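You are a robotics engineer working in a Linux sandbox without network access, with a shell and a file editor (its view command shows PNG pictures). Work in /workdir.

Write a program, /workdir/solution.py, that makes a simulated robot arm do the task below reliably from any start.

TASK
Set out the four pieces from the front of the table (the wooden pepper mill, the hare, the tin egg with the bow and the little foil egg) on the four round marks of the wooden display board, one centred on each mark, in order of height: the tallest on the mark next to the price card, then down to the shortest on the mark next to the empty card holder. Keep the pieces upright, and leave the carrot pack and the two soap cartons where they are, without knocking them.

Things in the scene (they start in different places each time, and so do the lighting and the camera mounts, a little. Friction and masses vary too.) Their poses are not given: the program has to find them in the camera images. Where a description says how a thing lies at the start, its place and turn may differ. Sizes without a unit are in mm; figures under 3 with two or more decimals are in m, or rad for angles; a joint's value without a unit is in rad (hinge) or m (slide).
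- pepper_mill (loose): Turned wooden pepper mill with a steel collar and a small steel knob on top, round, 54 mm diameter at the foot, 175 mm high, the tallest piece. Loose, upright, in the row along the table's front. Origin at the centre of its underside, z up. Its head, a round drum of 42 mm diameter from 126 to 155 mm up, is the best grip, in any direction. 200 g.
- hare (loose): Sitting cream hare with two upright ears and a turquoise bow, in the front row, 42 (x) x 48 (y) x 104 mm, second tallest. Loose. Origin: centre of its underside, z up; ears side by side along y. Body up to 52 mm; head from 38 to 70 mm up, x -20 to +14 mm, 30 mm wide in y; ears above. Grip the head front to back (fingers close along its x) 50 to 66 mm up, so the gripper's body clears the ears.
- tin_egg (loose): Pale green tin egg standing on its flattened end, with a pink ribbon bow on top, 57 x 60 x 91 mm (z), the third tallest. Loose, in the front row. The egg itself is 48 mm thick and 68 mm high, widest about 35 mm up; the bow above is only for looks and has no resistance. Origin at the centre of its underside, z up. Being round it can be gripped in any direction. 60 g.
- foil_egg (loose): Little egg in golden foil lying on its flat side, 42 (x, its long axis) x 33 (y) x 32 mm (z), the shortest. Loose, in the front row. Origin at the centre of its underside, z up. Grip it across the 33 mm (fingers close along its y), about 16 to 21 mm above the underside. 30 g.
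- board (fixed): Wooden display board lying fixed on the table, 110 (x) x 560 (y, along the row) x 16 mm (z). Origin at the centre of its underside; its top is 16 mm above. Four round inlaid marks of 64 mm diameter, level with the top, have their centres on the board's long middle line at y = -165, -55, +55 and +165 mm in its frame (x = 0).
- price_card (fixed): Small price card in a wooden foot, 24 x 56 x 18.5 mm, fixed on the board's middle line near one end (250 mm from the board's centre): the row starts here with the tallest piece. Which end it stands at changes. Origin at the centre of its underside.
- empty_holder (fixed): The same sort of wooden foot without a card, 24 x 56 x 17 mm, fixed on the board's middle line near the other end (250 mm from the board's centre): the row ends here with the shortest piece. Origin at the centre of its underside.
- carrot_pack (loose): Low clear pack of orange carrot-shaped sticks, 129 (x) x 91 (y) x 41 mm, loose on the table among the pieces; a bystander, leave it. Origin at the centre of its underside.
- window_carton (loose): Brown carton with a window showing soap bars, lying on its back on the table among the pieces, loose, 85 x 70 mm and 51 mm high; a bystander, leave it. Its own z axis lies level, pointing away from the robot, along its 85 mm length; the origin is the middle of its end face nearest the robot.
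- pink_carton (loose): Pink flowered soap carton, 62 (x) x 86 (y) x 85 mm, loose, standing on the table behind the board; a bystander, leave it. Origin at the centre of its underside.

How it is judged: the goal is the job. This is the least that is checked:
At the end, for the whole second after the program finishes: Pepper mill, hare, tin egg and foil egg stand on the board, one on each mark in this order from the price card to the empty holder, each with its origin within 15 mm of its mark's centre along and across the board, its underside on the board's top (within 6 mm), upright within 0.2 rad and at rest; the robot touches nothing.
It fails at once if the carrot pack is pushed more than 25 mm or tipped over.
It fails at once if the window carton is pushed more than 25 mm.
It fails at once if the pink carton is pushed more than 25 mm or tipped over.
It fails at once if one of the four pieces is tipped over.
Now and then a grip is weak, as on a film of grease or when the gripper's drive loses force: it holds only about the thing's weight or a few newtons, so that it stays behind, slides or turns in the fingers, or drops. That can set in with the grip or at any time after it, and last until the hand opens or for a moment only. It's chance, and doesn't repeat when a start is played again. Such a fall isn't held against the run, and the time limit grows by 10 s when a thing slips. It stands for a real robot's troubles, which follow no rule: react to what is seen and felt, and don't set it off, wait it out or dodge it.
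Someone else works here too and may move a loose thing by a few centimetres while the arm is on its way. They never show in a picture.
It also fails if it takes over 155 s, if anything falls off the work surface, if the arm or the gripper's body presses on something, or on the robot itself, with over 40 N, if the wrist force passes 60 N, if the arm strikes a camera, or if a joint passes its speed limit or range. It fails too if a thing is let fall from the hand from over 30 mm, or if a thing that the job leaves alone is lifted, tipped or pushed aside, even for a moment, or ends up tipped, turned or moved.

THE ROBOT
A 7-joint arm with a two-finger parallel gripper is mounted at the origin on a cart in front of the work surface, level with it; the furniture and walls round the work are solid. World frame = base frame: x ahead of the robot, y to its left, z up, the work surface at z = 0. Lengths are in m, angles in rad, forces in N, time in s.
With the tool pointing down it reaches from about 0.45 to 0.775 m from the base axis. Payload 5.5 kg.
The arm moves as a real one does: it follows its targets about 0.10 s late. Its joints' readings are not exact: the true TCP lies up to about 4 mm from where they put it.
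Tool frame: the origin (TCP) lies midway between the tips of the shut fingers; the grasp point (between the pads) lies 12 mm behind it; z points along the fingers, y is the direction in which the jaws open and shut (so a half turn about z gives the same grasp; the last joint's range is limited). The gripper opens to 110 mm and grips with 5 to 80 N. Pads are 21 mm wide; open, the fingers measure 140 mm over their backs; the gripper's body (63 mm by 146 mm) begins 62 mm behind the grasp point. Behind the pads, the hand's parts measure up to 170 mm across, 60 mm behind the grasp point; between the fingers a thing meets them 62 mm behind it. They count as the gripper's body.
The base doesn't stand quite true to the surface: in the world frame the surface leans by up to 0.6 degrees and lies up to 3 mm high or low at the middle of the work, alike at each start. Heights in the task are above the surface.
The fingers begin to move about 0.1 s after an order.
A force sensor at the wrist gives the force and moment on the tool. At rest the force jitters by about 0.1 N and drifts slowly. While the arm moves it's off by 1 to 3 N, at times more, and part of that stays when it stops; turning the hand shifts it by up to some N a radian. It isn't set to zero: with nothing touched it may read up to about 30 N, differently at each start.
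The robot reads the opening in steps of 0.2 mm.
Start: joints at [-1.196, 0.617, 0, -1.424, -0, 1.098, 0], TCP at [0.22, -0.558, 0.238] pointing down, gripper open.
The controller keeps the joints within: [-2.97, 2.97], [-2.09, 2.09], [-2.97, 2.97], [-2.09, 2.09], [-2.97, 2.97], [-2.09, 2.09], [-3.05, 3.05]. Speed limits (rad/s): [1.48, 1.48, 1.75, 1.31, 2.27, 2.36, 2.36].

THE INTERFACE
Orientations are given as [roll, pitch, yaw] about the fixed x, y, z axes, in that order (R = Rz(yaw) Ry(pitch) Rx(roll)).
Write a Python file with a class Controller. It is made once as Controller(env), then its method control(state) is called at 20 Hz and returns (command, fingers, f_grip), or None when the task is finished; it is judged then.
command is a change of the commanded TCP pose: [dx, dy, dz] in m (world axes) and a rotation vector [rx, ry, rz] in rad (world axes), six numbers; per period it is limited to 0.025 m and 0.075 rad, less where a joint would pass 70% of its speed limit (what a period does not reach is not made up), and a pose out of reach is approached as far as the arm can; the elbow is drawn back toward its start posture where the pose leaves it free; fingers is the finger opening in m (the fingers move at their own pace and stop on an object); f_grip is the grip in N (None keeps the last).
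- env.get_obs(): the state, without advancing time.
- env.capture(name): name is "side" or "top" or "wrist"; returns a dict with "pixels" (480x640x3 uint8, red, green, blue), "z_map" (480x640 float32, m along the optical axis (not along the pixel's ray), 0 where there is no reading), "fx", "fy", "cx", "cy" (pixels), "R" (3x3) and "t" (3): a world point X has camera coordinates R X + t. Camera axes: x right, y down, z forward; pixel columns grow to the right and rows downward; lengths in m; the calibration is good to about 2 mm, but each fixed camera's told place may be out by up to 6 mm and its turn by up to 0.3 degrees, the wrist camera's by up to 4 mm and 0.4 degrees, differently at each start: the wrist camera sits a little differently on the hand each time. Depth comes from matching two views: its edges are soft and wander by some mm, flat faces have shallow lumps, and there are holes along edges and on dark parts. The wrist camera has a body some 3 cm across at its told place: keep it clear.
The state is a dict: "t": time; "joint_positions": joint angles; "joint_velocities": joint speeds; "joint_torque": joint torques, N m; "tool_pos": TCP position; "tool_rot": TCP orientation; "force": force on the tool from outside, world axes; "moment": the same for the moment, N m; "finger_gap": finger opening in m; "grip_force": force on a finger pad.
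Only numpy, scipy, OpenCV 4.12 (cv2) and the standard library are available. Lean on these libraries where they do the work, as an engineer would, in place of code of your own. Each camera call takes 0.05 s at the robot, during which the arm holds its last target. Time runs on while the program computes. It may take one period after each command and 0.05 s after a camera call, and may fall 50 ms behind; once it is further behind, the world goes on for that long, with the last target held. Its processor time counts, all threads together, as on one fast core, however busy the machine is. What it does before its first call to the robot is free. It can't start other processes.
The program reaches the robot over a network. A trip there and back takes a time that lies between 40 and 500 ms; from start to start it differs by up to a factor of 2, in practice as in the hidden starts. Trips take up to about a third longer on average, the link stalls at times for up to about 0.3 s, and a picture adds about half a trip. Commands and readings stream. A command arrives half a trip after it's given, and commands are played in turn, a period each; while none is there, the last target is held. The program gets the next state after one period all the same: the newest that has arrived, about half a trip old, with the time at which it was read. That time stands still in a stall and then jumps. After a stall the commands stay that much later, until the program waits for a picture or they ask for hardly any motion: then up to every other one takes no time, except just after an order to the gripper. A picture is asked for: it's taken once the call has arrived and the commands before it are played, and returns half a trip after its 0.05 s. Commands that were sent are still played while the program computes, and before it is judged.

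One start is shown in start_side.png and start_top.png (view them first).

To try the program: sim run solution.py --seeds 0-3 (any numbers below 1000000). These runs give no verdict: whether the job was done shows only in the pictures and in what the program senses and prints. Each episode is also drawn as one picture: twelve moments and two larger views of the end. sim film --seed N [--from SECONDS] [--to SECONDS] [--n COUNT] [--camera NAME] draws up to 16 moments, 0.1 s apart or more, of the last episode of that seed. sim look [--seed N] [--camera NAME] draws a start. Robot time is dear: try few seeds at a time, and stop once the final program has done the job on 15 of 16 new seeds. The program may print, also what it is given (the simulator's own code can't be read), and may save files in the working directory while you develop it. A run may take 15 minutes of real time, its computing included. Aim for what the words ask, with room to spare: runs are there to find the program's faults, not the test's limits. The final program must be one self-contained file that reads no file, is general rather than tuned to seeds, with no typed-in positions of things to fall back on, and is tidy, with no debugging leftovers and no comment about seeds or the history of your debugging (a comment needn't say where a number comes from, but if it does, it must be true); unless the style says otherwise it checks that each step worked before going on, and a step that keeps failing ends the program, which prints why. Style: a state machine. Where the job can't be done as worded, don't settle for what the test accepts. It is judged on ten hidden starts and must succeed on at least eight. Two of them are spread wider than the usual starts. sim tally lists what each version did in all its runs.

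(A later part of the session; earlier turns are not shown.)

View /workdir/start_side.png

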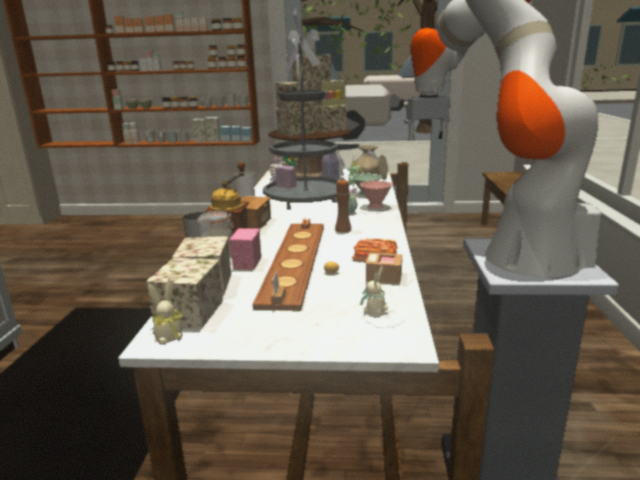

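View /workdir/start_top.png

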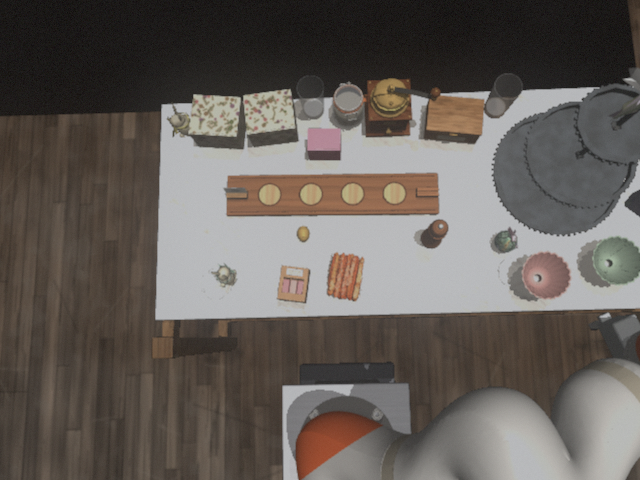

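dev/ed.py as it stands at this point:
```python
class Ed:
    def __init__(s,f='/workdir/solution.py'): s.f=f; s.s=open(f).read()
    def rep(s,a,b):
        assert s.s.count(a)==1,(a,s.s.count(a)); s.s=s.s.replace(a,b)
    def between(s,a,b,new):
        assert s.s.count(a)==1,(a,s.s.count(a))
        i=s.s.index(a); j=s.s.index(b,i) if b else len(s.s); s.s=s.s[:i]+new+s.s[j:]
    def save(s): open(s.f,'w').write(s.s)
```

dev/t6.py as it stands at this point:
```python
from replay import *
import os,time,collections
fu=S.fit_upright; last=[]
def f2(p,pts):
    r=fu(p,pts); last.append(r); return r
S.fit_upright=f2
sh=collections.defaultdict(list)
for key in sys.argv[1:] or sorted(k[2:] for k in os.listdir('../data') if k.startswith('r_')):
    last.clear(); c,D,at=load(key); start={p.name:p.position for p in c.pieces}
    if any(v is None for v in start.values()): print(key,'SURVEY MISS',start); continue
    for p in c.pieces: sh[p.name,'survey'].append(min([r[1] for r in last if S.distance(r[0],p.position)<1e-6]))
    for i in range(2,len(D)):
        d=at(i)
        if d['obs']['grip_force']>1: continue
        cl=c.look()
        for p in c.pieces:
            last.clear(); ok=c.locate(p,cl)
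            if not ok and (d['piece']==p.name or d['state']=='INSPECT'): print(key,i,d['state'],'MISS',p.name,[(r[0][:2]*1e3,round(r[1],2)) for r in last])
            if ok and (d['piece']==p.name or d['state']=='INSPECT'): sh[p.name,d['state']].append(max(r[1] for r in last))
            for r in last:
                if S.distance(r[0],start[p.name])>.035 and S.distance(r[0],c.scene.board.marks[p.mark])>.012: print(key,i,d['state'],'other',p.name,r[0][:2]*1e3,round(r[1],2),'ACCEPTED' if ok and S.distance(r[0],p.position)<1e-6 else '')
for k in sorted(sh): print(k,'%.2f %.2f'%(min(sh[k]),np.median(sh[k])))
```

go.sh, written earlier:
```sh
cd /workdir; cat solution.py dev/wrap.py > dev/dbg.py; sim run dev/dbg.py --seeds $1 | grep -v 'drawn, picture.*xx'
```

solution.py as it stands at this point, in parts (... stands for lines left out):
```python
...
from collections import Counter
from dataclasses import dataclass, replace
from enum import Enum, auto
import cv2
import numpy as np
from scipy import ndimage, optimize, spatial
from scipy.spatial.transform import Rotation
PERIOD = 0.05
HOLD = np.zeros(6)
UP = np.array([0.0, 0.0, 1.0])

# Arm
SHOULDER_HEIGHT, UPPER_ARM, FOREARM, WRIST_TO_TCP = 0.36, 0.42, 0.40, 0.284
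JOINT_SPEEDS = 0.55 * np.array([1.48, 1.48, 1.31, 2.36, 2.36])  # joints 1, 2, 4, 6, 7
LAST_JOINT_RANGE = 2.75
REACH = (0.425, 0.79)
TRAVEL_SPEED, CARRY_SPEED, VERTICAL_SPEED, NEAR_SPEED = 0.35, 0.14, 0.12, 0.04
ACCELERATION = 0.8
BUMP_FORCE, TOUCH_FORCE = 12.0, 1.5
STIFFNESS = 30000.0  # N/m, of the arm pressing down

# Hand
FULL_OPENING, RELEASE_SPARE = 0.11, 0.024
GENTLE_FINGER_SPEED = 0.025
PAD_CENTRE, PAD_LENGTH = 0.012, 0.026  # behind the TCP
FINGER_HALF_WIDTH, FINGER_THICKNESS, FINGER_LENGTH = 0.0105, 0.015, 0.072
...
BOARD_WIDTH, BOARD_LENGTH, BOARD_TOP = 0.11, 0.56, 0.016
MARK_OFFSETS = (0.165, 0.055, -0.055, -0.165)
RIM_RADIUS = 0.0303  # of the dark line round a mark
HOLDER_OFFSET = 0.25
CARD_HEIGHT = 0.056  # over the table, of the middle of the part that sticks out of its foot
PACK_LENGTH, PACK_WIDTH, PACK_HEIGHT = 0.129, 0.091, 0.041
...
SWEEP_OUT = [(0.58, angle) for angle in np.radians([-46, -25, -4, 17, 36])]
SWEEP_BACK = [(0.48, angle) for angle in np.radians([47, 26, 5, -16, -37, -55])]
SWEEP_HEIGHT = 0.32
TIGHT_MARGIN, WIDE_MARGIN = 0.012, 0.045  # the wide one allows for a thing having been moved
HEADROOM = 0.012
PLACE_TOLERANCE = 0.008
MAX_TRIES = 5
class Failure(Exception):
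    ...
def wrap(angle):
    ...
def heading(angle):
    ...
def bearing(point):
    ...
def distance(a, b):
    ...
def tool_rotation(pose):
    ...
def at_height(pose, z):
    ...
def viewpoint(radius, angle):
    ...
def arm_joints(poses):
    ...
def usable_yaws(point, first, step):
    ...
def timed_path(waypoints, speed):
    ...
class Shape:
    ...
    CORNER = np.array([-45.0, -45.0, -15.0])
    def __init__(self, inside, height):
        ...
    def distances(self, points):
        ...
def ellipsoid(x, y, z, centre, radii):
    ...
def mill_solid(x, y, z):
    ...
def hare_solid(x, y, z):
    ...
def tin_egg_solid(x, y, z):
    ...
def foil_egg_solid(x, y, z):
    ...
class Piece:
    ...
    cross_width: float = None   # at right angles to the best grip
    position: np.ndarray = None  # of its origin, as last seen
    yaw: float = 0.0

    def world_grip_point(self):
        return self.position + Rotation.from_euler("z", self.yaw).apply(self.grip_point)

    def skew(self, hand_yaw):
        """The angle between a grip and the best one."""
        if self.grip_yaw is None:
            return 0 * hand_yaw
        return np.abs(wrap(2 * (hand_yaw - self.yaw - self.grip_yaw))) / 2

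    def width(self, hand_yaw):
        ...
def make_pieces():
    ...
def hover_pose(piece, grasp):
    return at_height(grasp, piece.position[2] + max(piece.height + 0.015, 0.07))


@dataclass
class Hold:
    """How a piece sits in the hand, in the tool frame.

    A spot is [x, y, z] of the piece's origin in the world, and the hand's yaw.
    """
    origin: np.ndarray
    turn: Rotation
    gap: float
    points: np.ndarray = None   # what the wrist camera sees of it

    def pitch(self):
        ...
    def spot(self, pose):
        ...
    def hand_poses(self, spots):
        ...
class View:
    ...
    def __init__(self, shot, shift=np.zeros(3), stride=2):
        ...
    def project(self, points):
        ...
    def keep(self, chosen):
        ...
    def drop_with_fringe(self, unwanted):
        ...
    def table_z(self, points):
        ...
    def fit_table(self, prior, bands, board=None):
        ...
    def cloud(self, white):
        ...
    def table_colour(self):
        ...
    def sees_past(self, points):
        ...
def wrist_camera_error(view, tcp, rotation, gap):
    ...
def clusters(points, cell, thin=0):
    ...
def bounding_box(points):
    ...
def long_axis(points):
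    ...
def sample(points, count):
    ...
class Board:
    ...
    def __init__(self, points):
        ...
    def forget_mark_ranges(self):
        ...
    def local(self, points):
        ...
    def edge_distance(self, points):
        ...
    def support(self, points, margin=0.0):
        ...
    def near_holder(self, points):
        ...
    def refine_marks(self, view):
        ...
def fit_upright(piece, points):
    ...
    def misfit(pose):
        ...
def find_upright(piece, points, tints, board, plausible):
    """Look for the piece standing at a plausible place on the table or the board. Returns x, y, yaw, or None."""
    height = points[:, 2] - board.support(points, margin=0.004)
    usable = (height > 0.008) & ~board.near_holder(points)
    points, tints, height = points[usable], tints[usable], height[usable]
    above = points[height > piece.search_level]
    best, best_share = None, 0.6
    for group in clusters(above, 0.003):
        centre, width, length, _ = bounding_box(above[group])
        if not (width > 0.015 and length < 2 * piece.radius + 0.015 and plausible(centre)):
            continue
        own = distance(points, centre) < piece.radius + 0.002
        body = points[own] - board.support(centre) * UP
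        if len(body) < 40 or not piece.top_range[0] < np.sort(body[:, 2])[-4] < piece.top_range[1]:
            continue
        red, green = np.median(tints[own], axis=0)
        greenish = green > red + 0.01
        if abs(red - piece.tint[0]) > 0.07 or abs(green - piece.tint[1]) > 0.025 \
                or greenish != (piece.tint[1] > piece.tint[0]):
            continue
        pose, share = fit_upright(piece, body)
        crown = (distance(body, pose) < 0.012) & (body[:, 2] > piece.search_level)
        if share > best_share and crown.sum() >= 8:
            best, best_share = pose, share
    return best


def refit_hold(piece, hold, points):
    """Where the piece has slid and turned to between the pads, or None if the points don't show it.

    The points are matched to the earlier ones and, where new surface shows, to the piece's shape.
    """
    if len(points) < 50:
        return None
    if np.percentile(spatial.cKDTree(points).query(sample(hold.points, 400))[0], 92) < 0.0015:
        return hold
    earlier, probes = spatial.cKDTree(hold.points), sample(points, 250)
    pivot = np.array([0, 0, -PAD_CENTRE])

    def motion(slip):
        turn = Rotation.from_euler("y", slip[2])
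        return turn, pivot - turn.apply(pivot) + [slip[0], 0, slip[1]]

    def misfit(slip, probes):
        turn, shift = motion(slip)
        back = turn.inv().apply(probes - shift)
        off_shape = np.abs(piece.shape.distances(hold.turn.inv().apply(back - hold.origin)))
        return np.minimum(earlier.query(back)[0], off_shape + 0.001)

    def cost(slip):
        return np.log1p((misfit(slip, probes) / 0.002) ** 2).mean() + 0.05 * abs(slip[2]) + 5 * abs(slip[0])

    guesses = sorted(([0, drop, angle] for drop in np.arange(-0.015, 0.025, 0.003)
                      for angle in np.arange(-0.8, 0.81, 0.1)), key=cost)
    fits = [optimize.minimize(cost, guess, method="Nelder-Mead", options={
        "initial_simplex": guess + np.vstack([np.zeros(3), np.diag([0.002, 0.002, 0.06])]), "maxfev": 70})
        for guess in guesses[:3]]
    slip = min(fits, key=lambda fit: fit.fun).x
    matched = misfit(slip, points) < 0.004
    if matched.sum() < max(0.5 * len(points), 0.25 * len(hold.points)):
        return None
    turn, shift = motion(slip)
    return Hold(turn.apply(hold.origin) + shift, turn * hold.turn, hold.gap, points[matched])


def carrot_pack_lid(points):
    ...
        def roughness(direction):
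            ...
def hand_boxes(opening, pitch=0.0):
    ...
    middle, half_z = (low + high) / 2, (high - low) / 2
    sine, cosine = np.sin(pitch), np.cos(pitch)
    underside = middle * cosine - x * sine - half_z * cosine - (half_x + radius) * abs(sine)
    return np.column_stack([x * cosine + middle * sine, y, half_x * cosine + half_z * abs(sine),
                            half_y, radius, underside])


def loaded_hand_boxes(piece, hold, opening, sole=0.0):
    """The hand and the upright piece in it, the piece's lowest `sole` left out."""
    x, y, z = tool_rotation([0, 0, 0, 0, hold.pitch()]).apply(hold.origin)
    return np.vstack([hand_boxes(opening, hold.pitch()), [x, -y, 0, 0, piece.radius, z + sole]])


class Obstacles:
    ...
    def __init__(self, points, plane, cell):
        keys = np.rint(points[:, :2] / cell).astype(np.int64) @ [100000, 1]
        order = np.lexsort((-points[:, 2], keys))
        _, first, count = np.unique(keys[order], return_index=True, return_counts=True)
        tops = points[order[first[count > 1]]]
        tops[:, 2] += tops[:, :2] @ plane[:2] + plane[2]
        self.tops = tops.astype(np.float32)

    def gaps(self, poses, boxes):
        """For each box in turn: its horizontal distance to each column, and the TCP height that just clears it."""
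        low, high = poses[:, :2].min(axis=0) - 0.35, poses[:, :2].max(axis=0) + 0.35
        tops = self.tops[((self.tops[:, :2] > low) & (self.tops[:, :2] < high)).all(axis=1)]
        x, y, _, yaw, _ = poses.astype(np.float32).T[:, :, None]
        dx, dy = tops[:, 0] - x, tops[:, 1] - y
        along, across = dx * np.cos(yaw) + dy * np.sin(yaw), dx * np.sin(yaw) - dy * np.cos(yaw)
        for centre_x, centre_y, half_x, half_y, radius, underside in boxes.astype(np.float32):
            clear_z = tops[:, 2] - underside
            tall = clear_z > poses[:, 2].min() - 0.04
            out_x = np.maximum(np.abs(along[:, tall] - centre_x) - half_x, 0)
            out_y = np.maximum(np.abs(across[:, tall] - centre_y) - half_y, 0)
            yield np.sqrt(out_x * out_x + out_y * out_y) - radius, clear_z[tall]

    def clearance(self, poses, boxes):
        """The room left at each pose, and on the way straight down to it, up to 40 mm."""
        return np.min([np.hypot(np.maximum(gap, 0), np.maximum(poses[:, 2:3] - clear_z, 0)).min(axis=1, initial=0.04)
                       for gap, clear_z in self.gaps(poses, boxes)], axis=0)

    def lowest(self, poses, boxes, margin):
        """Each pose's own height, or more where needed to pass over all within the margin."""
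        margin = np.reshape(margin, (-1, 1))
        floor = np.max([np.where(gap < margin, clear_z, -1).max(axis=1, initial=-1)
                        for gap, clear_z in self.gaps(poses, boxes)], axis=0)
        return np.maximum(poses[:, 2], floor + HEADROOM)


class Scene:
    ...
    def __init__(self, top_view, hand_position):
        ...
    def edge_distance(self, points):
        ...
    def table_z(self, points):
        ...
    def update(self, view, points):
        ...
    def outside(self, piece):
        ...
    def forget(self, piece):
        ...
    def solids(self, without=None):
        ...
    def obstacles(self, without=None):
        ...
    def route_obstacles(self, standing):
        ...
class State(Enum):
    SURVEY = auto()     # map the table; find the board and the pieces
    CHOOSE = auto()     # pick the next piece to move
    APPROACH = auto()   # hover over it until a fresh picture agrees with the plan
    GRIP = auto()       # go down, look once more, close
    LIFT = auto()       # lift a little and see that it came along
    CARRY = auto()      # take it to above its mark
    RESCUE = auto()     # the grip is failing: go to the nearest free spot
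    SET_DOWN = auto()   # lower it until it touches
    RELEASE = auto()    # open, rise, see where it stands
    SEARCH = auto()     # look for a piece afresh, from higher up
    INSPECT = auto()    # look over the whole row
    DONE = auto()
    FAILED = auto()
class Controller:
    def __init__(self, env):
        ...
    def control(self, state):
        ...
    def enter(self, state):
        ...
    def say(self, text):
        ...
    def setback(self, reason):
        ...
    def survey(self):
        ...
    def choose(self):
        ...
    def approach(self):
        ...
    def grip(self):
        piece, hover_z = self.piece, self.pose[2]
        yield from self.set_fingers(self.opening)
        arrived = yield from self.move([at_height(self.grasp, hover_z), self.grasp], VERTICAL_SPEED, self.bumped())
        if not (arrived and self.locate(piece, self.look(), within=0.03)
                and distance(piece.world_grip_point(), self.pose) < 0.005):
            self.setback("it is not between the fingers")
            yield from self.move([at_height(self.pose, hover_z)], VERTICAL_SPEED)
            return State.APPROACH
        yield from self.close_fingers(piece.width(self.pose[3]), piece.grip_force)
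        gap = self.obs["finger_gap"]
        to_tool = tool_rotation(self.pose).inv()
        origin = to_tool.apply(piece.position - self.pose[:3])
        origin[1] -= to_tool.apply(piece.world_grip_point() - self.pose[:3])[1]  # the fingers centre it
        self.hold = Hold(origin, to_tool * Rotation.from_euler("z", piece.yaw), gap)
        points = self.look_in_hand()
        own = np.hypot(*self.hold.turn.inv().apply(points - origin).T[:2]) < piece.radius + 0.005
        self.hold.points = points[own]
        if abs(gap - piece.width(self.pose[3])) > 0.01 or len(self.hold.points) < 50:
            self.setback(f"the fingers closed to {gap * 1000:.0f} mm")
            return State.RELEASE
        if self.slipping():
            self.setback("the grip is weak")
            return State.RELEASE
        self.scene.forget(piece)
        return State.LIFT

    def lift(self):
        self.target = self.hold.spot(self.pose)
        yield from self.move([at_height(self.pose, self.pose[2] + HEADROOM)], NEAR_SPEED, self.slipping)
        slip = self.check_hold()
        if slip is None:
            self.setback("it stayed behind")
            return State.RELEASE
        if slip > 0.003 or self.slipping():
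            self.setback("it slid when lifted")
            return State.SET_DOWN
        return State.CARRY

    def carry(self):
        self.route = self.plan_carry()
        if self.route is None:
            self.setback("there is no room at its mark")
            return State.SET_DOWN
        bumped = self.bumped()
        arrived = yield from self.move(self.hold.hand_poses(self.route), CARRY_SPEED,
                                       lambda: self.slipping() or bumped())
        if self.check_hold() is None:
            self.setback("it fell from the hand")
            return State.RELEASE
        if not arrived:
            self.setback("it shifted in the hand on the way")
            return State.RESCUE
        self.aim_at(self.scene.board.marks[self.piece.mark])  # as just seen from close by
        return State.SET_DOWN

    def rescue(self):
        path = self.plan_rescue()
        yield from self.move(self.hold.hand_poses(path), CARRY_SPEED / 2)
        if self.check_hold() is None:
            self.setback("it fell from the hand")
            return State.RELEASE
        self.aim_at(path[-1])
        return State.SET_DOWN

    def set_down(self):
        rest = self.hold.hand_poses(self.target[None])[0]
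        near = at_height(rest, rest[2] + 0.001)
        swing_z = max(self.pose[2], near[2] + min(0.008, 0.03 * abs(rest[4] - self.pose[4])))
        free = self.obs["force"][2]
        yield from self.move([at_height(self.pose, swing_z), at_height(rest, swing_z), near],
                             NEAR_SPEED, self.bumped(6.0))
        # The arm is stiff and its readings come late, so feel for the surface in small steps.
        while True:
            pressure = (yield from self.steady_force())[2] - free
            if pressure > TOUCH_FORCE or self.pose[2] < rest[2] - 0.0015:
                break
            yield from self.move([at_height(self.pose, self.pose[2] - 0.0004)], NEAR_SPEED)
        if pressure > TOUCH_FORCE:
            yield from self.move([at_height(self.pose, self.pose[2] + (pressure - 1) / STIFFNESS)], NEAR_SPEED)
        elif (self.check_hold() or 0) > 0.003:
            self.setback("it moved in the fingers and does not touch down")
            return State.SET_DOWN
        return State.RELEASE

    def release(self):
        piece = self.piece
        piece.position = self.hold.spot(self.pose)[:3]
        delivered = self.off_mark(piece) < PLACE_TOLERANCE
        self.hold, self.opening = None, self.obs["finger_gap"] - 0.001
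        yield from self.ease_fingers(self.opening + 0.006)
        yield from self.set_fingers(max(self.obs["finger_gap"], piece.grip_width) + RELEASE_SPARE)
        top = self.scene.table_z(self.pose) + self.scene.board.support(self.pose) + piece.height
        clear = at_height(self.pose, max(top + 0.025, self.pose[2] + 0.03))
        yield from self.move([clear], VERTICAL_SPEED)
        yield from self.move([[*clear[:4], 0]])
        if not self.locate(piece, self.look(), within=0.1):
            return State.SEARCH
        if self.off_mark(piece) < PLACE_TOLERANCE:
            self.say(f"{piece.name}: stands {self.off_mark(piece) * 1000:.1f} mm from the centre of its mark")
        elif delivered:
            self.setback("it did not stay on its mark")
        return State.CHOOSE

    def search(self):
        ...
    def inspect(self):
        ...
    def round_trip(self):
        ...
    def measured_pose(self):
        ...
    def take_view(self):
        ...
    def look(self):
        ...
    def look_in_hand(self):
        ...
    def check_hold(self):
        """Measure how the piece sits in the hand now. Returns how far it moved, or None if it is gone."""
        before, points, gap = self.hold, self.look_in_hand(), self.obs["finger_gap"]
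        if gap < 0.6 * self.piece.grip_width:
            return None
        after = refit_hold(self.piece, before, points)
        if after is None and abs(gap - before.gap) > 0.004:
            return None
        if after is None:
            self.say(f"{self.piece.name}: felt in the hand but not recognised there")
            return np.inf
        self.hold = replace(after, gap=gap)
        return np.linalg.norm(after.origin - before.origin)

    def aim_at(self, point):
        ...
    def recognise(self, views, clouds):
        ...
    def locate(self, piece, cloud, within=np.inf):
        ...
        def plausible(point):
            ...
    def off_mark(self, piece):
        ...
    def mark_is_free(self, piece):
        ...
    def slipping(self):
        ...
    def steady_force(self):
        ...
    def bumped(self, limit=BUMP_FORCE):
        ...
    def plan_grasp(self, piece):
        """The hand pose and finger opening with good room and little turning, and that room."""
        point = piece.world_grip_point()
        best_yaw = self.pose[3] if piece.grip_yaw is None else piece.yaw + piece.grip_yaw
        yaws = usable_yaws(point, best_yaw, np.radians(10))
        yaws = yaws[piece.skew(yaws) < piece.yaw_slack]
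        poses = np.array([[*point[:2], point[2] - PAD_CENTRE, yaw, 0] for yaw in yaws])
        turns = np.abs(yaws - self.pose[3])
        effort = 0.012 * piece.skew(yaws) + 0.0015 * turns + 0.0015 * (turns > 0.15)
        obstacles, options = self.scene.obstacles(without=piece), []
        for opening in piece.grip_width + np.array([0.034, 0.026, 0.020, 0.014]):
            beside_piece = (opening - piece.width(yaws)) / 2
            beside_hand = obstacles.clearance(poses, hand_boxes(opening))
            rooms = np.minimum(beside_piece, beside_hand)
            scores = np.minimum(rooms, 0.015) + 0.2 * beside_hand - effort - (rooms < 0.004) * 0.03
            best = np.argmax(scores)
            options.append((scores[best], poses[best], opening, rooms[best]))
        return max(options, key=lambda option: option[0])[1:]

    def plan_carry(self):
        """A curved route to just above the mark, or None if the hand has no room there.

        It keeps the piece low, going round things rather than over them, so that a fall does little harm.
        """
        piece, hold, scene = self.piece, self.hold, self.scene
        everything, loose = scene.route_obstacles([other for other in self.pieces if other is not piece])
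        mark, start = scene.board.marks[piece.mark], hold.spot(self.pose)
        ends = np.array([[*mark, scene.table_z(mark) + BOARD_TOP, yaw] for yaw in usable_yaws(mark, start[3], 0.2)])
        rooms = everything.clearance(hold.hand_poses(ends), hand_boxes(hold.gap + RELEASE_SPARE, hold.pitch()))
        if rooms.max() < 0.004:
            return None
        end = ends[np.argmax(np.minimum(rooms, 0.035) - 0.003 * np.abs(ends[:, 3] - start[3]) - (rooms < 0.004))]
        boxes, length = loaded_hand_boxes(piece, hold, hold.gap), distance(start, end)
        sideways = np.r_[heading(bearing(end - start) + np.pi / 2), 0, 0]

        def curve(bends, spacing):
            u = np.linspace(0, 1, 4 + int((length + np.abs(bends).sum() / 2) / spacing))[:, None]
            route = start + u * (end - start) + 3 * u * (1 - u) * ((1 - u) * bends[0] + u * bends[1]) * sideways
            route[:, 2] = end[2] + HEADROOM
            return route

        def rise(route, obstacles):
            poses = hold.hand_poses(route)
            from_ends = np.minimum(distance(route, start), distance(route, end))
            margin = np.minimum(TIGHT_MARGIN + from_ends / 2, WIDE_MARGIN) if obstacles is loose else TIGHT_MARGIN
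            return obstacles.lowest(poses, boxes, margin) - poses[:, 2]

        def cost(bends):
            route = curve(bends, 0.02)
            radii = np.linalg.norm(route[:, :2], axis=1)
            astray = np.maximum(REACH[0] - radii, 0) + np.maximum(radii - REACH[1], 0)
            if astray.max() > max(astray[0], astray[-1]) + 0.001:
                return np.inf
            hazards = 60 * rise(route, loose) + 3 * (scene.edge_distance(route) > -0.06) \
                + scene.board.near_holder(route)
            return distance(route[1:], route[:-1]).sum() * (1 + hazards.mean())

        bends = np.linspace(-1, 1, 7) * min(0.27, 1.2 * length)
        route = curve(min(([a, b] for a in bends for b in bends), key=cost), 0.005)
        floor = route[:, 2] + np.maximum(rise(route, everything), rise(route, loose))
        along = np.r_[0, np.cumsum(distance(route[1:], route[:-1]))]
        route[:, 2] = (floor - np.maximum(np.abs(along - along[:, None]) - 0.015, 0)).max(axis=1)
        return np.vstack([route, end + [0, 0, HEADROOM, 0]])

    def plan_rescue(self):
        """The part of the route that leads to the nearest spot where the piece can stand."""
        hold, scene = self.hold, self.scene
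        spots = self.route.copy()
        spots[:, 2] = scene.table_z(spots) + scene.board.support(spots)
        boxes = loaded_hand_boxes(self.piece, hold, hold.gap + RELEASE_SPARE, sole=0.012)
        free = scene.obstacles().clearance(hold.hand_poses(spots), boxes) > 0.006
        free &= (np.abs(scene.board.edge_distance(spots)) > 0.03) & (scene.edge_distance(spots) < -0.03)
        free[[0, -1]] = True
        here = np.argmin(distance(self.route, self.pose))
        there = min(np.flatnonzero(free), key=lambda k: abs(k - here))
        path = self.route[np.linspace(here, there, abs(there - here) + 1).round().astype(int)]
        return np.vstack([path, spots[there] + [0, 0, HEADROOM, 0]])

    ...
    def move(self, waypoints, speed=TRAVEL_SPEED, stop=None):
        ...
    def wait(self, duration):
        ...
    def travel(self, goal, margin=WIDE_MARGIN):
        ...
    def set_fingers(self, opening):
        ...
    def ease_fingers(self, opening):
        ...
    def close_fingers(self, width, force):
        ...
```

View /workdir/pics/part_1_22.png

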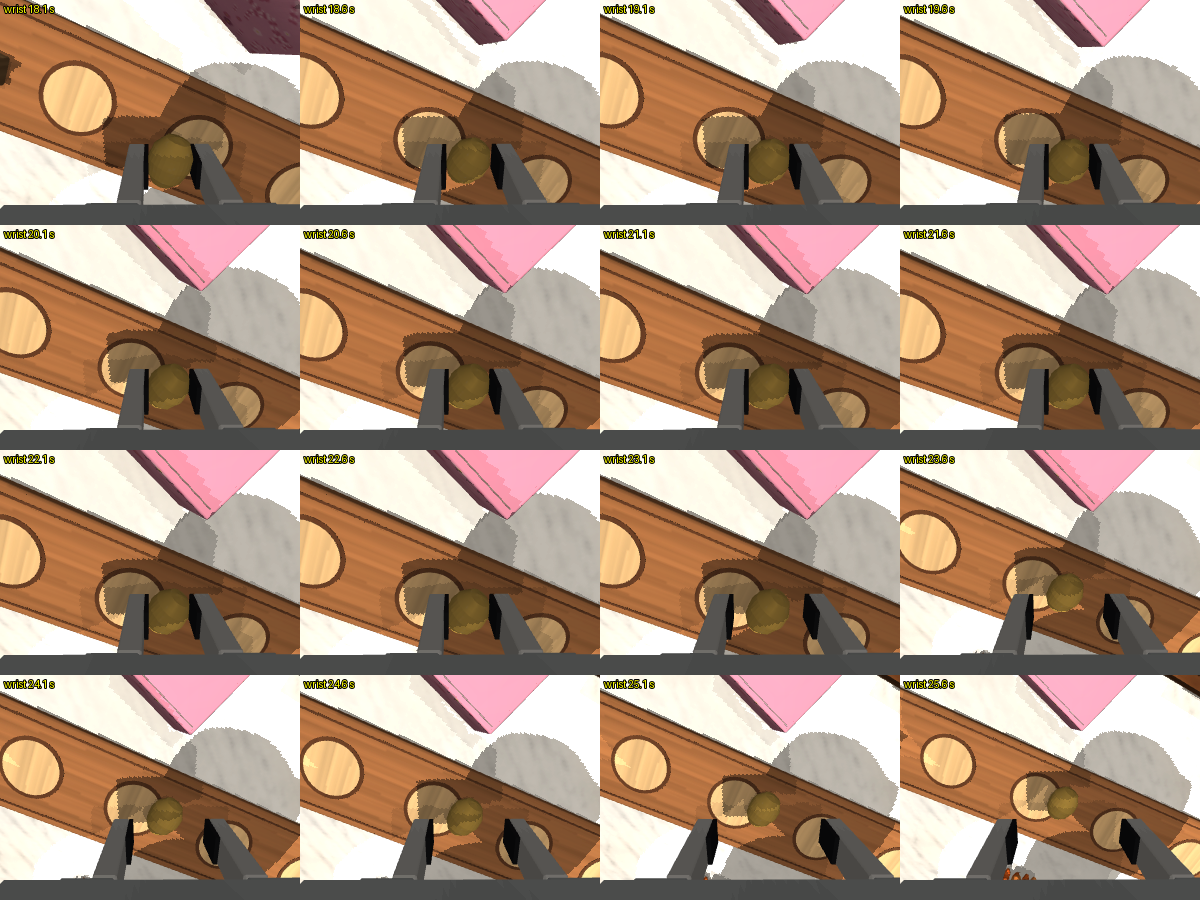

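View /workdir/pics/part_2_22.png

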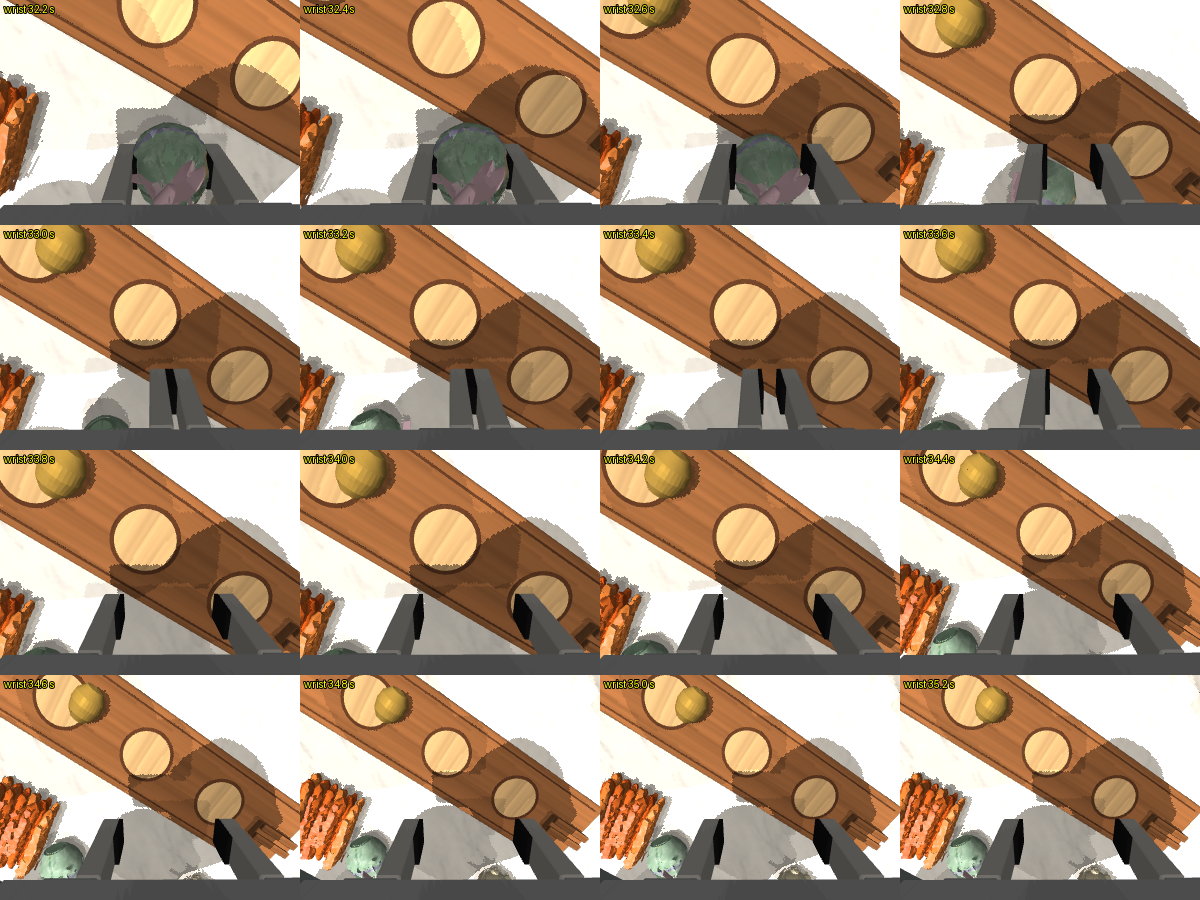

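```bash
cd /workdir/dev; python3 - <<'E'
import pickle,os,numpy as np
R=[];Q=[]
for key in sorted(k[2:] for k in os.listdir('../data') if k.startswith('r_')):
    L=pickle.load(open(f'/workdir/data/r_{key}/log.pkl','rb')); seen=set()
    for st,s,p,o,pc in L:
        Q.append(st['joint_positions'])
        if s=='LIFT' and pc not in seen: seen.add(pc); R.append((np.hypot(*p[:2]),p[0],p[1],pc))
R.sort(); print([('%.3f'%r[0],'%.2f %.2f'%r[1:3],r[3]) for r in R[:10]+R[-5:]]); Q=np.array(Q); print(Q.min(0).round(2),Q.max(0).round(2))
E
cd ..; rm pics/look*; for s in $(seq 100 123); do sim look --seed $s --camera top; done >/dev/null; python3 -c "
import cv2,numpy as np,glob,os
F=sorted(glob.glob('pics/look*'),key=os.path.getmtime); im=[cv2.imread(f)[70:350,120:600] for f in F]
cv2.imwrite('m.png',np.vstack([np.hstack(im[i:i+4]) for i in range(0,24,4)]))"
```

View /workdir/m.png

```text
[('0.425', '0.40 0.15', 'hare'), ('0.426', '0.38 -0.20', 'pepper mill'), ('0.427', '0.40 -0.16', 'foil egg'), ('0.434', '0.41 0.13', 'tin egg'), ('0.436', '0.43 0.08', 'hare'), ('0.439', '0.42 -0.12', 'pepper mill'), ('0.440', '0.41 -0.16', 'tin egg'), ('0.444', '0.38 -0.22', 'tin egg'), ('0.452', '0.45 -0.03', 'foil egg'), ('0.459', '0.46 0.06', 'foil egg'), ('0.663', '0.56 -0.36', 'pepper mill'), ('0.665', '0.53 0.40', 'foil egg'), ('0.670', '0.53 0.41', 'tin egg'), ('0.695', '0.55 0.42', 'tin egg'), ('0.695', '0.56 0.42', 'tin egg')]
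[-1.2   0.09 -0.39 -2.05 -0.38  0.36 -2.29] [ 0.88  1.2   0.44 -0.37  0.28  1.96  2.75]
```

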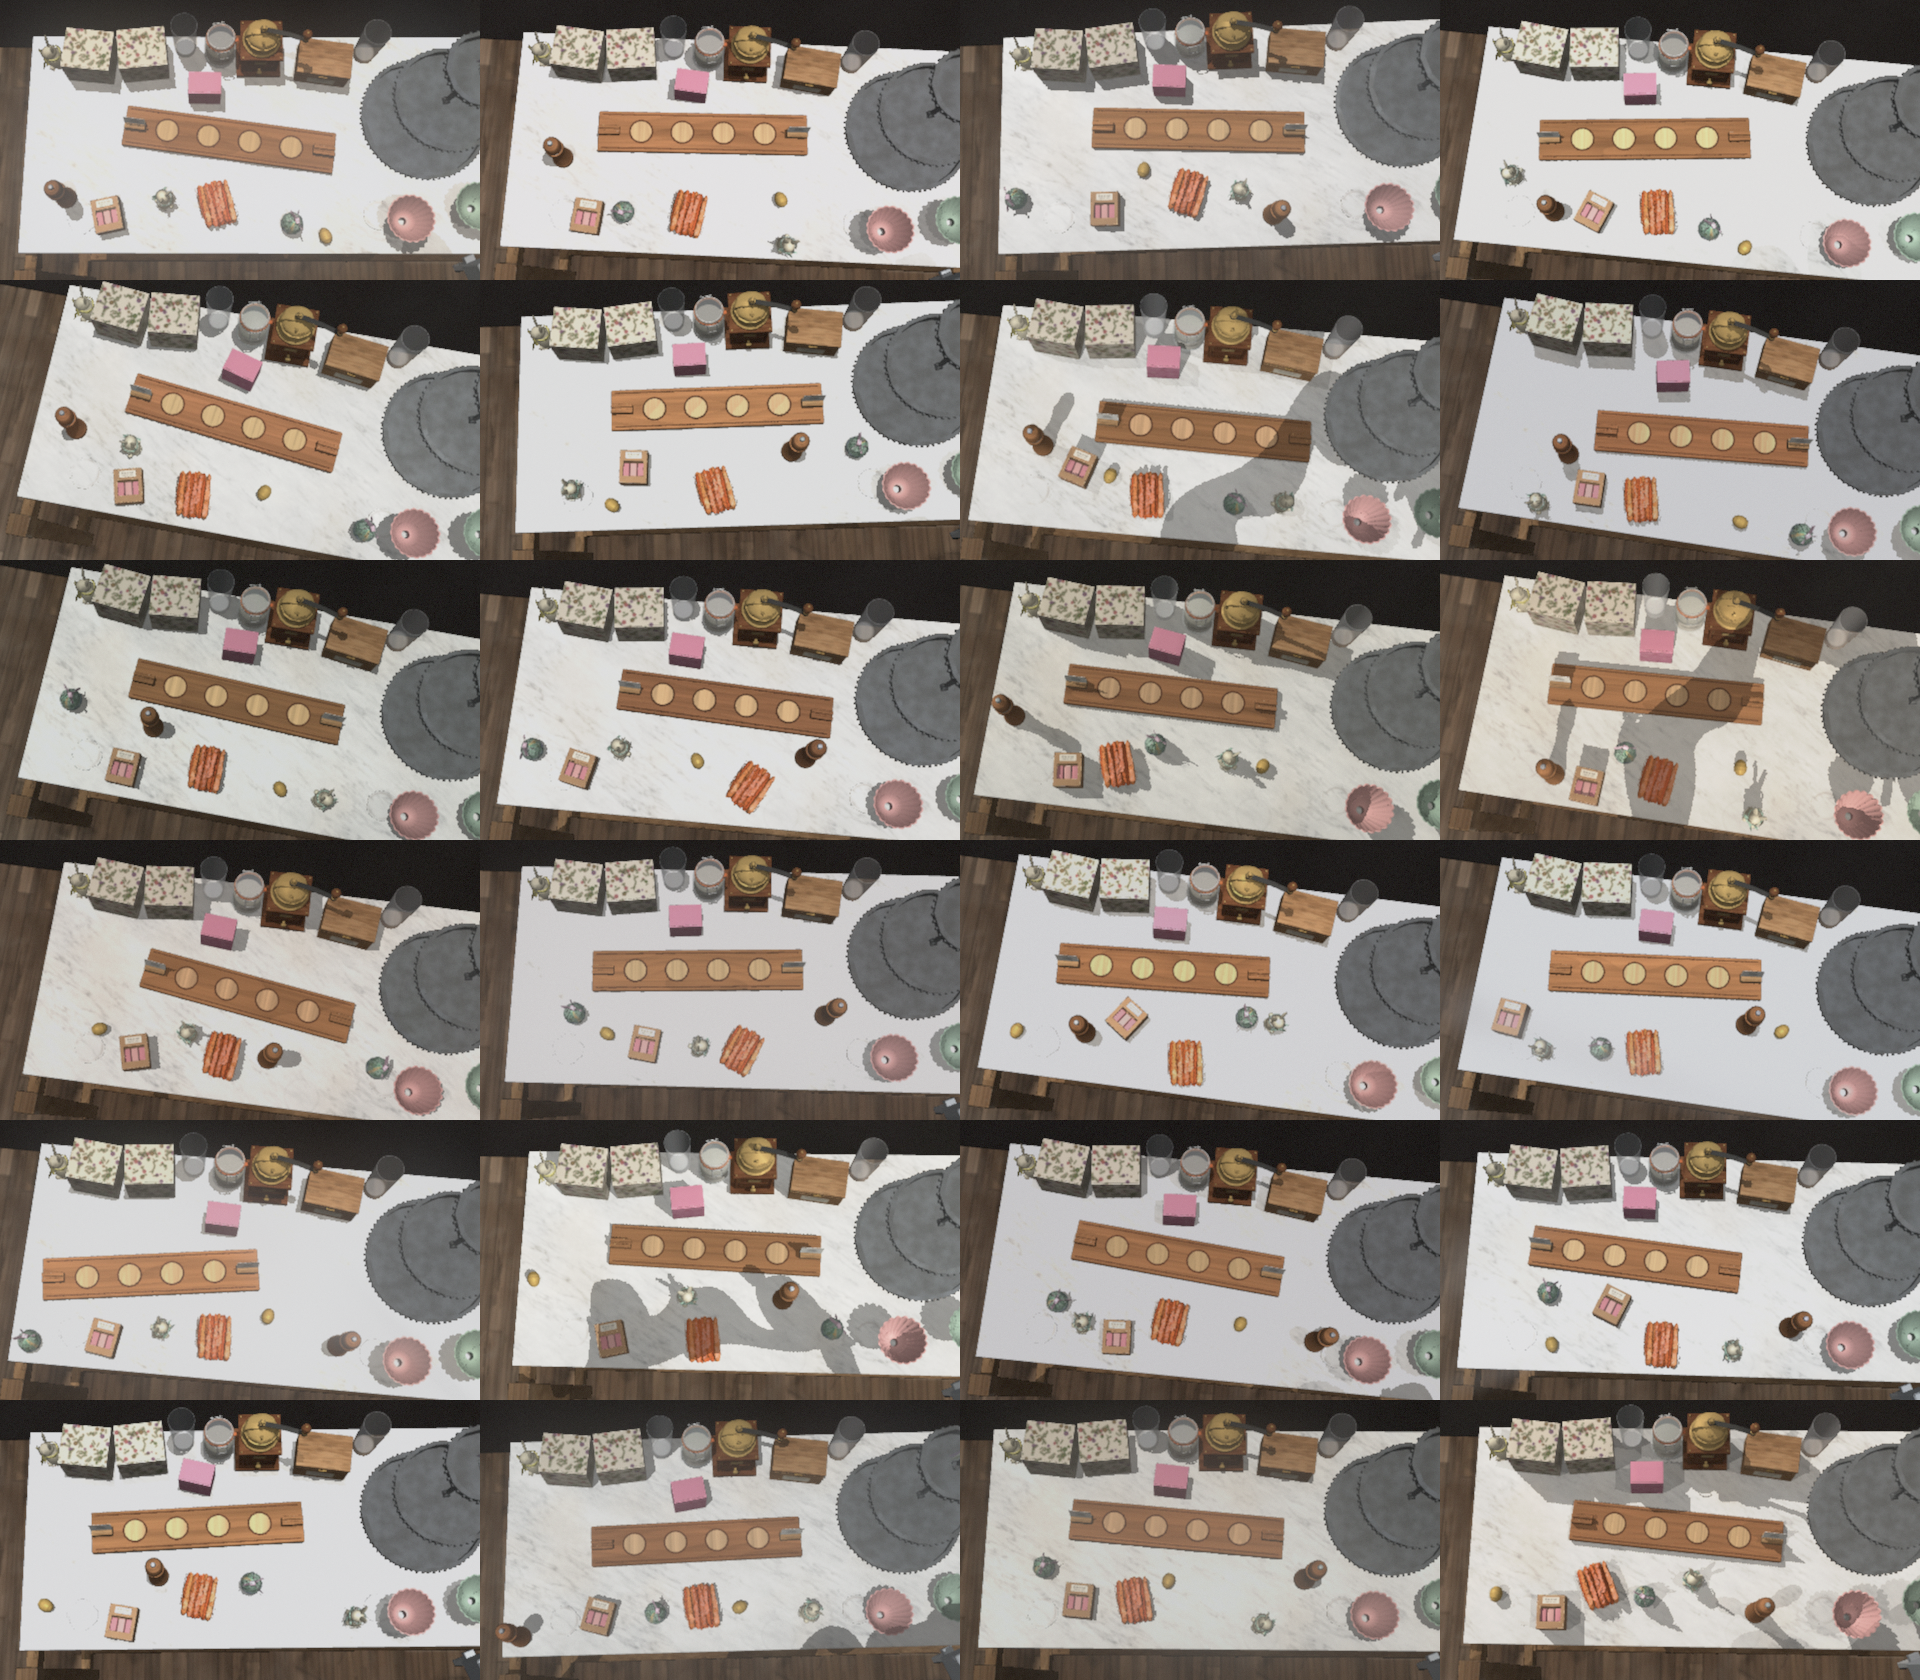

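```bash
cd /workdir/dev; python3 - <<'E'
from ed import Ed
e=Ed(); rep=e.rep
# colour splitting
rep("    def skew(self, hand_yaw):",'''    def has_tint(self, tints):
        red, green = np.transpose(tints)
        return (np.abs(red - self.tint[0]) < 0.07) & (np.abs(green - self.tint[1]) < 0.025) \\
            & ((green > red + 0.01) == (self.tint[1] > self.tint[0]))

    def skew(self, hand_yaw):''')
e.between("    above = points[height > piece.search_level]\n","        own = distance(points, centre)",'''    above = np.flatnonzero(height > piece.search_level)
    longest, groups = 2 * piece.radius + 0.015, []
    for group in (above[part] for part in clusters(points[above], 0.003)):
        if bounding_box(points[group])[2] < longest:
            groups.append(group)
        else:  # it may have merged with a neighbour
            tinted = group[piece.has_tint(tints[group])]
            groups += [tinted[part] for part in clusters(points[tinted], 0.003)]
    best, best_share = None, 0.6
    for group in groups:
        centre, width, length, _ = bounding_box(points[group])
        if not (width > 0.015 and length < longest and plausible(centre)):
            continue
''')
e.between("        red, green = np.median(tints[own]","        pose, share = fit",'''        if not piece.has_tint(np.median(tints[own], axis=0)):
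            continue
''')
# ground-aware clearance
e.between("    def clearance(self","    def lowest",'''    def clearance(self, poses, boxes, ground):
        """The room left at each pose and on the way straight down to it, up to 40 mm, the ground not counted."""
        raised = self.tops[self.tops[:, 2] > ground + 0.006]
        return np.min([np.hypot(np.maximum(gap, 0), np.maximum(poses[:, 2:3] - clear_z, 0)).min(axis=1, initial=0.04)
                       for gap, clear_z in self.gaps(raised, poses, boxes)], axis=0)

''')
rep("    def gaps(self, poses, boxes):","    @staticmethod\n    def gaps(tops, poses, boxes):")
rep("tops = self.tops[((self.tops[:, :2] > low) & (self.tops[:, :2] < high)).all(axis=1)]","tops = tops[((tops[:, :2] > low) & (tops[:, :2] < high)).all(axis=1)]")
rep("""in self.gaps(poses, boxes)], axis=0)
        return np.maximum""","""in self.gaps(self.tops, poses, boxes)], axis=0)
        return np.maximum""")
e.between("        poses = np.array([[*point[:2], point[2] - PAD_CENTRE","            rooms = np.minimum(beside",'''        for pitch in (0, -0.15):  # close to the base, the hand has to lean away from it
            poses = np.array([[*point, yaw, pitch] for yaw in yaws])
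            poses[:, :3] += [tool_rotation(pose).apply([0, 0, PAD_CENTRE]) for pose in poses]
            reachable = np.abs(arm_joints(poses)[:, 2]) < ELBOW_RANGE
            if reachable.any():
                break
        else:
            raise Failure(f"the {piece.name} is out of reach")
        poses, yaws = poses[reachable], yaws[reachable]
        turns = np.abs(yaws - self.pose[3])
        effort = 0.012 * piece.skew(yaws) + 0.0015 * turns + 0.0015 * (turns > 0.15)
        obstacles, options = self.scene.obstacles(without=piece), []
        for opening in piece.grip_width + np.array([0.034, 0.026, 0.020, 0.014]):
            beside_piece = (opening - piece.width(yaws)) / 2
            beside_hand = obstacles.clearance(poses, hand_boxes(opening, pitch), piece.position[2])
''')
rep("LAST_JOINT_RANGE = 2.75\n","ELBOW_RANGE, LAST_JOINT_RANGE = 2.07, 2.75\n")
# release opening
rep("    gap: float\n    points","    gap: float\n    opening: float              # to which the fingers have room to open\n    points")
rep("return Hold(turn.apply(hold.origin) + shift, turn * hold.turn, hold.gap, points[matched])","return replace(hold, origin=turn.apply(hold.origin) + shift, turn=turn * hold.turn, points=points[matched])")
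rep("        piece, hover_z = self.piece, self.pose[2]\n        yield from self.set_fingers(self.opening)\n","        piece, hover_z, opening = self.piece, self.pose[2], self.opening\n        yield from self.set_fingers(opening)\n")
rep("""Rotation.from_euler("z", piece.yaw), gap)""","""Rotation.from_euler("z", piece.yaw), gap,
                         min(opening, piece.width(self.pose[3]) + RELEASE_SPARE))""")
e.between("        self.hold, self.opening = None, self.obs","        top = self.scene",'''        self.opening = self.obs["finger_gap"] - 0.001
        yield from self.ease_fingers(self.opening + 0.006)
        yield from self.set_fingers(self.hold.opening)
        self.hold = None
''')
rep("""        rooms = everything.clearance(hold.hand_poses(ends), hand_boxes(hold.gap + RELEASE_SPARE, hold.pitch()))
""","""        rooms = everything.clearance(hold.hand_poses(ends), hand_boxes(hold.opening, hold.pitch()), ends[0, 2])
""")
rep("""        boxes = loaded_hand_boxes(self.piece, hold, hold.gap + RELEASE_SPARE, sole=0.012)
        free = scene.obstacles().clearance(hold.hand_poses(spots), boxes) > 0.006
""","""        boxes, obstacles = loaded_hand_boxes(self.piece, hold, hold.opening), scene.obstacles()
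        free = np.array([obstacles.clearance(pose[None], boxes, spot[2])[0] > 0.008
                         for pose, spot in zip(hold.hand_poses(spots), spots)])
""")
rep('''def loaded_hand_boxes(piece, hold, opening, sole=0.0):
    """The hand and the upright piece in it, the piece's lowest `sole` left out."""''','''def loaded_hand_boxes(piece, hold, opening):
    """The hand and the upright piece in it."""''')
rep("piece.radius, z + sole]","piece.radius, z]")
rep("""            u = np.linspace(0, 1, 4 + int((length + np.abs(bends).sum() / 2) / spacing))[:, None]
""","""            sweep = length + np.abs(bends).sum() / 2 + 0.05 * abs(end[3] - start[3])
            u = np.linspace(0, 1, 4 + int(sweep / spacing))[:, None]
""")
rep("""            if astray.max() > max(astray[0], astray[-1]) + 0.001:
""","""            twist = np.abs(arm_joints(hold.hand_poses(route))[:, 4]).max()
            if astray.max() > max(astray[0], astray[-1]) + 0.001 or twist > LAST_JOINT_RANGE + 0.15:
""")
rep("""        route = curve(min(([a, b] for a in bends for b in bends), key=cost), 0.005)
""","""        route = curve(min(([a, b] for a in bends for b in bends), key=cost), 0.005)
""")
rep("bends = np.linspace(-1, 1, 7) * min(0.27, 1.2 * length)","bends = np.array([0, 1, -1, 2, -2, 3, -3]) * min(0.09, 0.4 * length)")
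rep("""        if self.check_hold() is None:
            self.setback("it fell from the hand")
            return State.RELEASE
        if not arrived:
            self.setback("it shifted in the hand on the way")
            return State.RESCUE
""","""        slip = self.check_hold()
        if slip is None:
            self.setback("it fell from the hand")
            return State.RELEASE
        if not arrived:
            self.setback("the grip faltered on the way")
            return State.RESCUE
        if 0.004 < slip < np.inf:
            self.setback("it shifted in the hand on the way")
            return State.CARRY
""")
rep("""            yield from self.move([at_height(self.pose, self.pose[2] - 0.0004)], NEAR_SPEED)
""","""            lower = at_height(self.pose, min(self.pose[2] - 0.0004, near[2]))
            yield from self.move([lower], NEAR_SPEED, self.bumped(6.0))
""")
rep("elif (self.check_hold() or 0) > 0.003:","elif 0.003 < (self.check_hold() or 0) < np.inf:")
rep('''"""Measure how the piece sits in the hand now. Returns how far it moved, or None if it is gone."""''','''"""Measure how the piece sits in the hand now.

        Returns how far it has moved, infinity if that cannot be told, or None if it is gone.
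        """''')
e.save()
E
OMP_NUM_THREADS=1 python3 t6.py | grep -vE '^(3462|76805)' | grep -v "^('"; for s in 104 106 112 114 116 118 121 111; do bash go.sh $s > out_$s.txt 2>&1; cat out_$s.txt | grep -v '^1 run'; done
```

```text
99042 25 APPROACH other pepper mill [526.6 242.2] 1.0 ACCEPTED
99042 26 APPROACH other pepper mill [526.8 242.2] 1.0 ACCEPTED
seed 104: ran (71.43 s, 1.37 s of it while the program computed)
  peaks (forces smoothed over 0.04 s; joint_speed as a share of its limit): {'wrist_N': 9.07, 'joint_speed': 0.54}
  printed:
      23.6 s  foil egg: stands 0.4 mm from the centre of its mark
      39.0 s  tin egg: stands 0.3 mm from the centre of its mark
      52.7 s  hare: stands 0.8 mm from the centre of its mark
      67.2 s  pepper mill: stands 0.1 mm from the centre of its mark
      69.7 s  done: foil egg 1.4 mm off, tin egg 3.6 mm off, hare 1.3 mm off, pepper mill 2.0 mm off
    key 35563 trip 0.18 cpu 3.8 shots 32
seed 106: ran (76.38 s, 1.36 s of it while the program computed)
  peaks (forces smoothed over 0.04 s; joint_speed as a share of its limit): {'wrist_N': 6.53, 'joint_speed': 0.54}
  printed:
      24.6 s  tin egg: stands 0.4 mm from the centre of its mark
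      39.4 s  hare: stands 0.5 mm from the centre of its mark
      54.1 s  pepper mill: stands 0.3 mm from the centre of its mark
      71.9 s  foil egg: stands 0.5 mm from the centre of its mark
      74.6 s  done: foil egg 1.1 mm off, tin egg 0.2 mm off, hare 1.3 mm off, pepper mill 2.5 mm off
    key 17652 trip 0.17 cpu 4.1 shots 33
seed 112: ran (68.87 s, 1.29 s of it while the program computed)
  peaks (forces smoothed over 0.04 s; joint_speed as a share of its limit): {'wrist_N': 10.66, 'joint_speed': 0.54}
  printed:
      23.8 s  foil egg: stands 0.1 mm from the centre of its mark
      39.0 s  tin egg: stands 0.8 mm from the centre of its mark
      51.1 s  hare: stands 1.0 mm from the centre of its mark
      64.5 s  pepper mill: stands 0.4 mm from the centre of its mark
      67.1 s  done: foil egg 0.5 mm off, tin egg 1.5 mm off, hare 1.9 mm off, pepper mill 1.1 mm off
    key 225546 trip 0.14 cpu 3.9 shots 32
seed 114: ran (72.44 s, 1.39 s of it while the program computed)
  peaks (forces smoothed over 0.04 s; joint_speed as a share of its limit): {'wrist_N': 7.88, 'joint_speed': 0.54}
  printed:
      26.6 s  foil egg: stands 0.3 mm from the centre of its mark
      40.7 s  tin egg: stands 1.0 mm from the centre of its mark
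      46.5 s    hold moved 1.0 gap 32.6 pitch -0.00 origin [ 1.1  3.  46.3]
      55.2 s  hare: stands 1.1 mm from the centre of its mark
      68.7 s  pepper mill: stands 0.2 mm from the centre of its mark
      70.7 s  done: foil egg 0.3 mm off, tin egg 1.8 mm off, hare 1.4 mm off, pepper mill 1.3 mm off
    key 29520 trip 0.16 cpu 4.2 shots 33
seed 116: ran (78.57 s, 1.38 s of it while the program computed)
  peaks (forces smoothed over 0.04 s; joint_speed as a share of its limit): {'wrist_N': 4.99, 'joint_speed': 0.54}
  printed:
      29.6 s  foil egg: stands 1.6 mm from the centre of its mark
      45.7 s  tin egg: stands 0.5 mm from the centre of its mark
      51.5 s    hold moved 1.3 gap 32.6 pitch 0.00 origin [ 1.1  3.  46.2]
      58.6 s  hare: stands 1.9 mm from the centre of its mark
      75.0 s  pepper mill: stands 0.2 mm from the centre of its mark
      76.8 s  done: foil egg 1.9 mm off, tin egg 0.5 mm off, hare 1.4 mm off, pepper mill 1.6 mm off
    key 32499 trip 0.22 cpu 4.2 shots 33
seed 118: ran (78.86 s, 1.76 s of it while the program computed)
  peaks (forces smoothed over 0.04 s; joint_speed as a share of its limit): {'wrist_N': 7.74, 'joint_speed': 0.54}; upsets: ['pepper_mill was moved 15 mm at 10.8 s']
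  printed:
      24.9 s  foil egg: stands 0.7 mm from the centre of its mark
      30.6 s  tin egg: the grip is weak
      46.0 s  tin egg: stands 1.2 mm from the centre of its mark
      60.4 s  hare: stands 0.6 mm from the centre of its mark
      75.2 s  pepper mill: stands 0.7 mm from the centre of its mark
      77.1 s  done: foil egg 2.3 mm off, tin egg 0.2 mm off, hare 1.9 mm off, pepper mill 0.6 mm off
    key 45705 trip 0.15 cpu 4.4 shots 37
seed 121: ran (77.16 s, 1.37 s of it while the program computed)
  peaks (forces smoothed over 0.04 s; joint_speed as a share of its limit): {'wrist_N': 6.17, 'joint_speed': 0.55}; upsets: ['pepper_mill was moved 15 mm at 56.8 s']
  printed:
      25.4 s  foil egg: stands 0.7 mm from the centre of its mark
      39.8 s  tin egg: stands 0.6 mm from the centre of its mark
      54.1 s  hare: stands 0.7 mm from the centre of its mark
      73.1 s  pepper mill: stands 0.2 mm from the centre of its mark
      75.4 s  done: foil egg 2.0 mm off, tin egg 0.3 mm off, hare 2.6 mm off, pepper mill 2.3 mm off
    key 101460 trip 0.17 cpu 3.6 shots 33
seed 111: ran (74.77 s, 1.7 s of it while the program computed)
  peaks (forces smoothed over 0.04 s; joint_speed as a share of its limit): {'wrist_N': 5.36, 'joint_speed': 0.56}
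  printed:
      24.7 s  foil egg: stands 0.7 mm from the centre of its mark
      39.8 s  tin egg: stands 0.6 mm from the centre of its mark
      56.5 s  hare: stands 0.5 mm from the centre of its mark
      71.1 s  pepper mill: stands 0.2 mm from the centre of its mark
      72.9 s  done: foil egg 1.1 mm off, tin egg 1.1 mm off, hare 1.5 mm off, pepper mill 2.3 mm off
    key 109914 trip 0.21 cpu 3.9 shots 32
```

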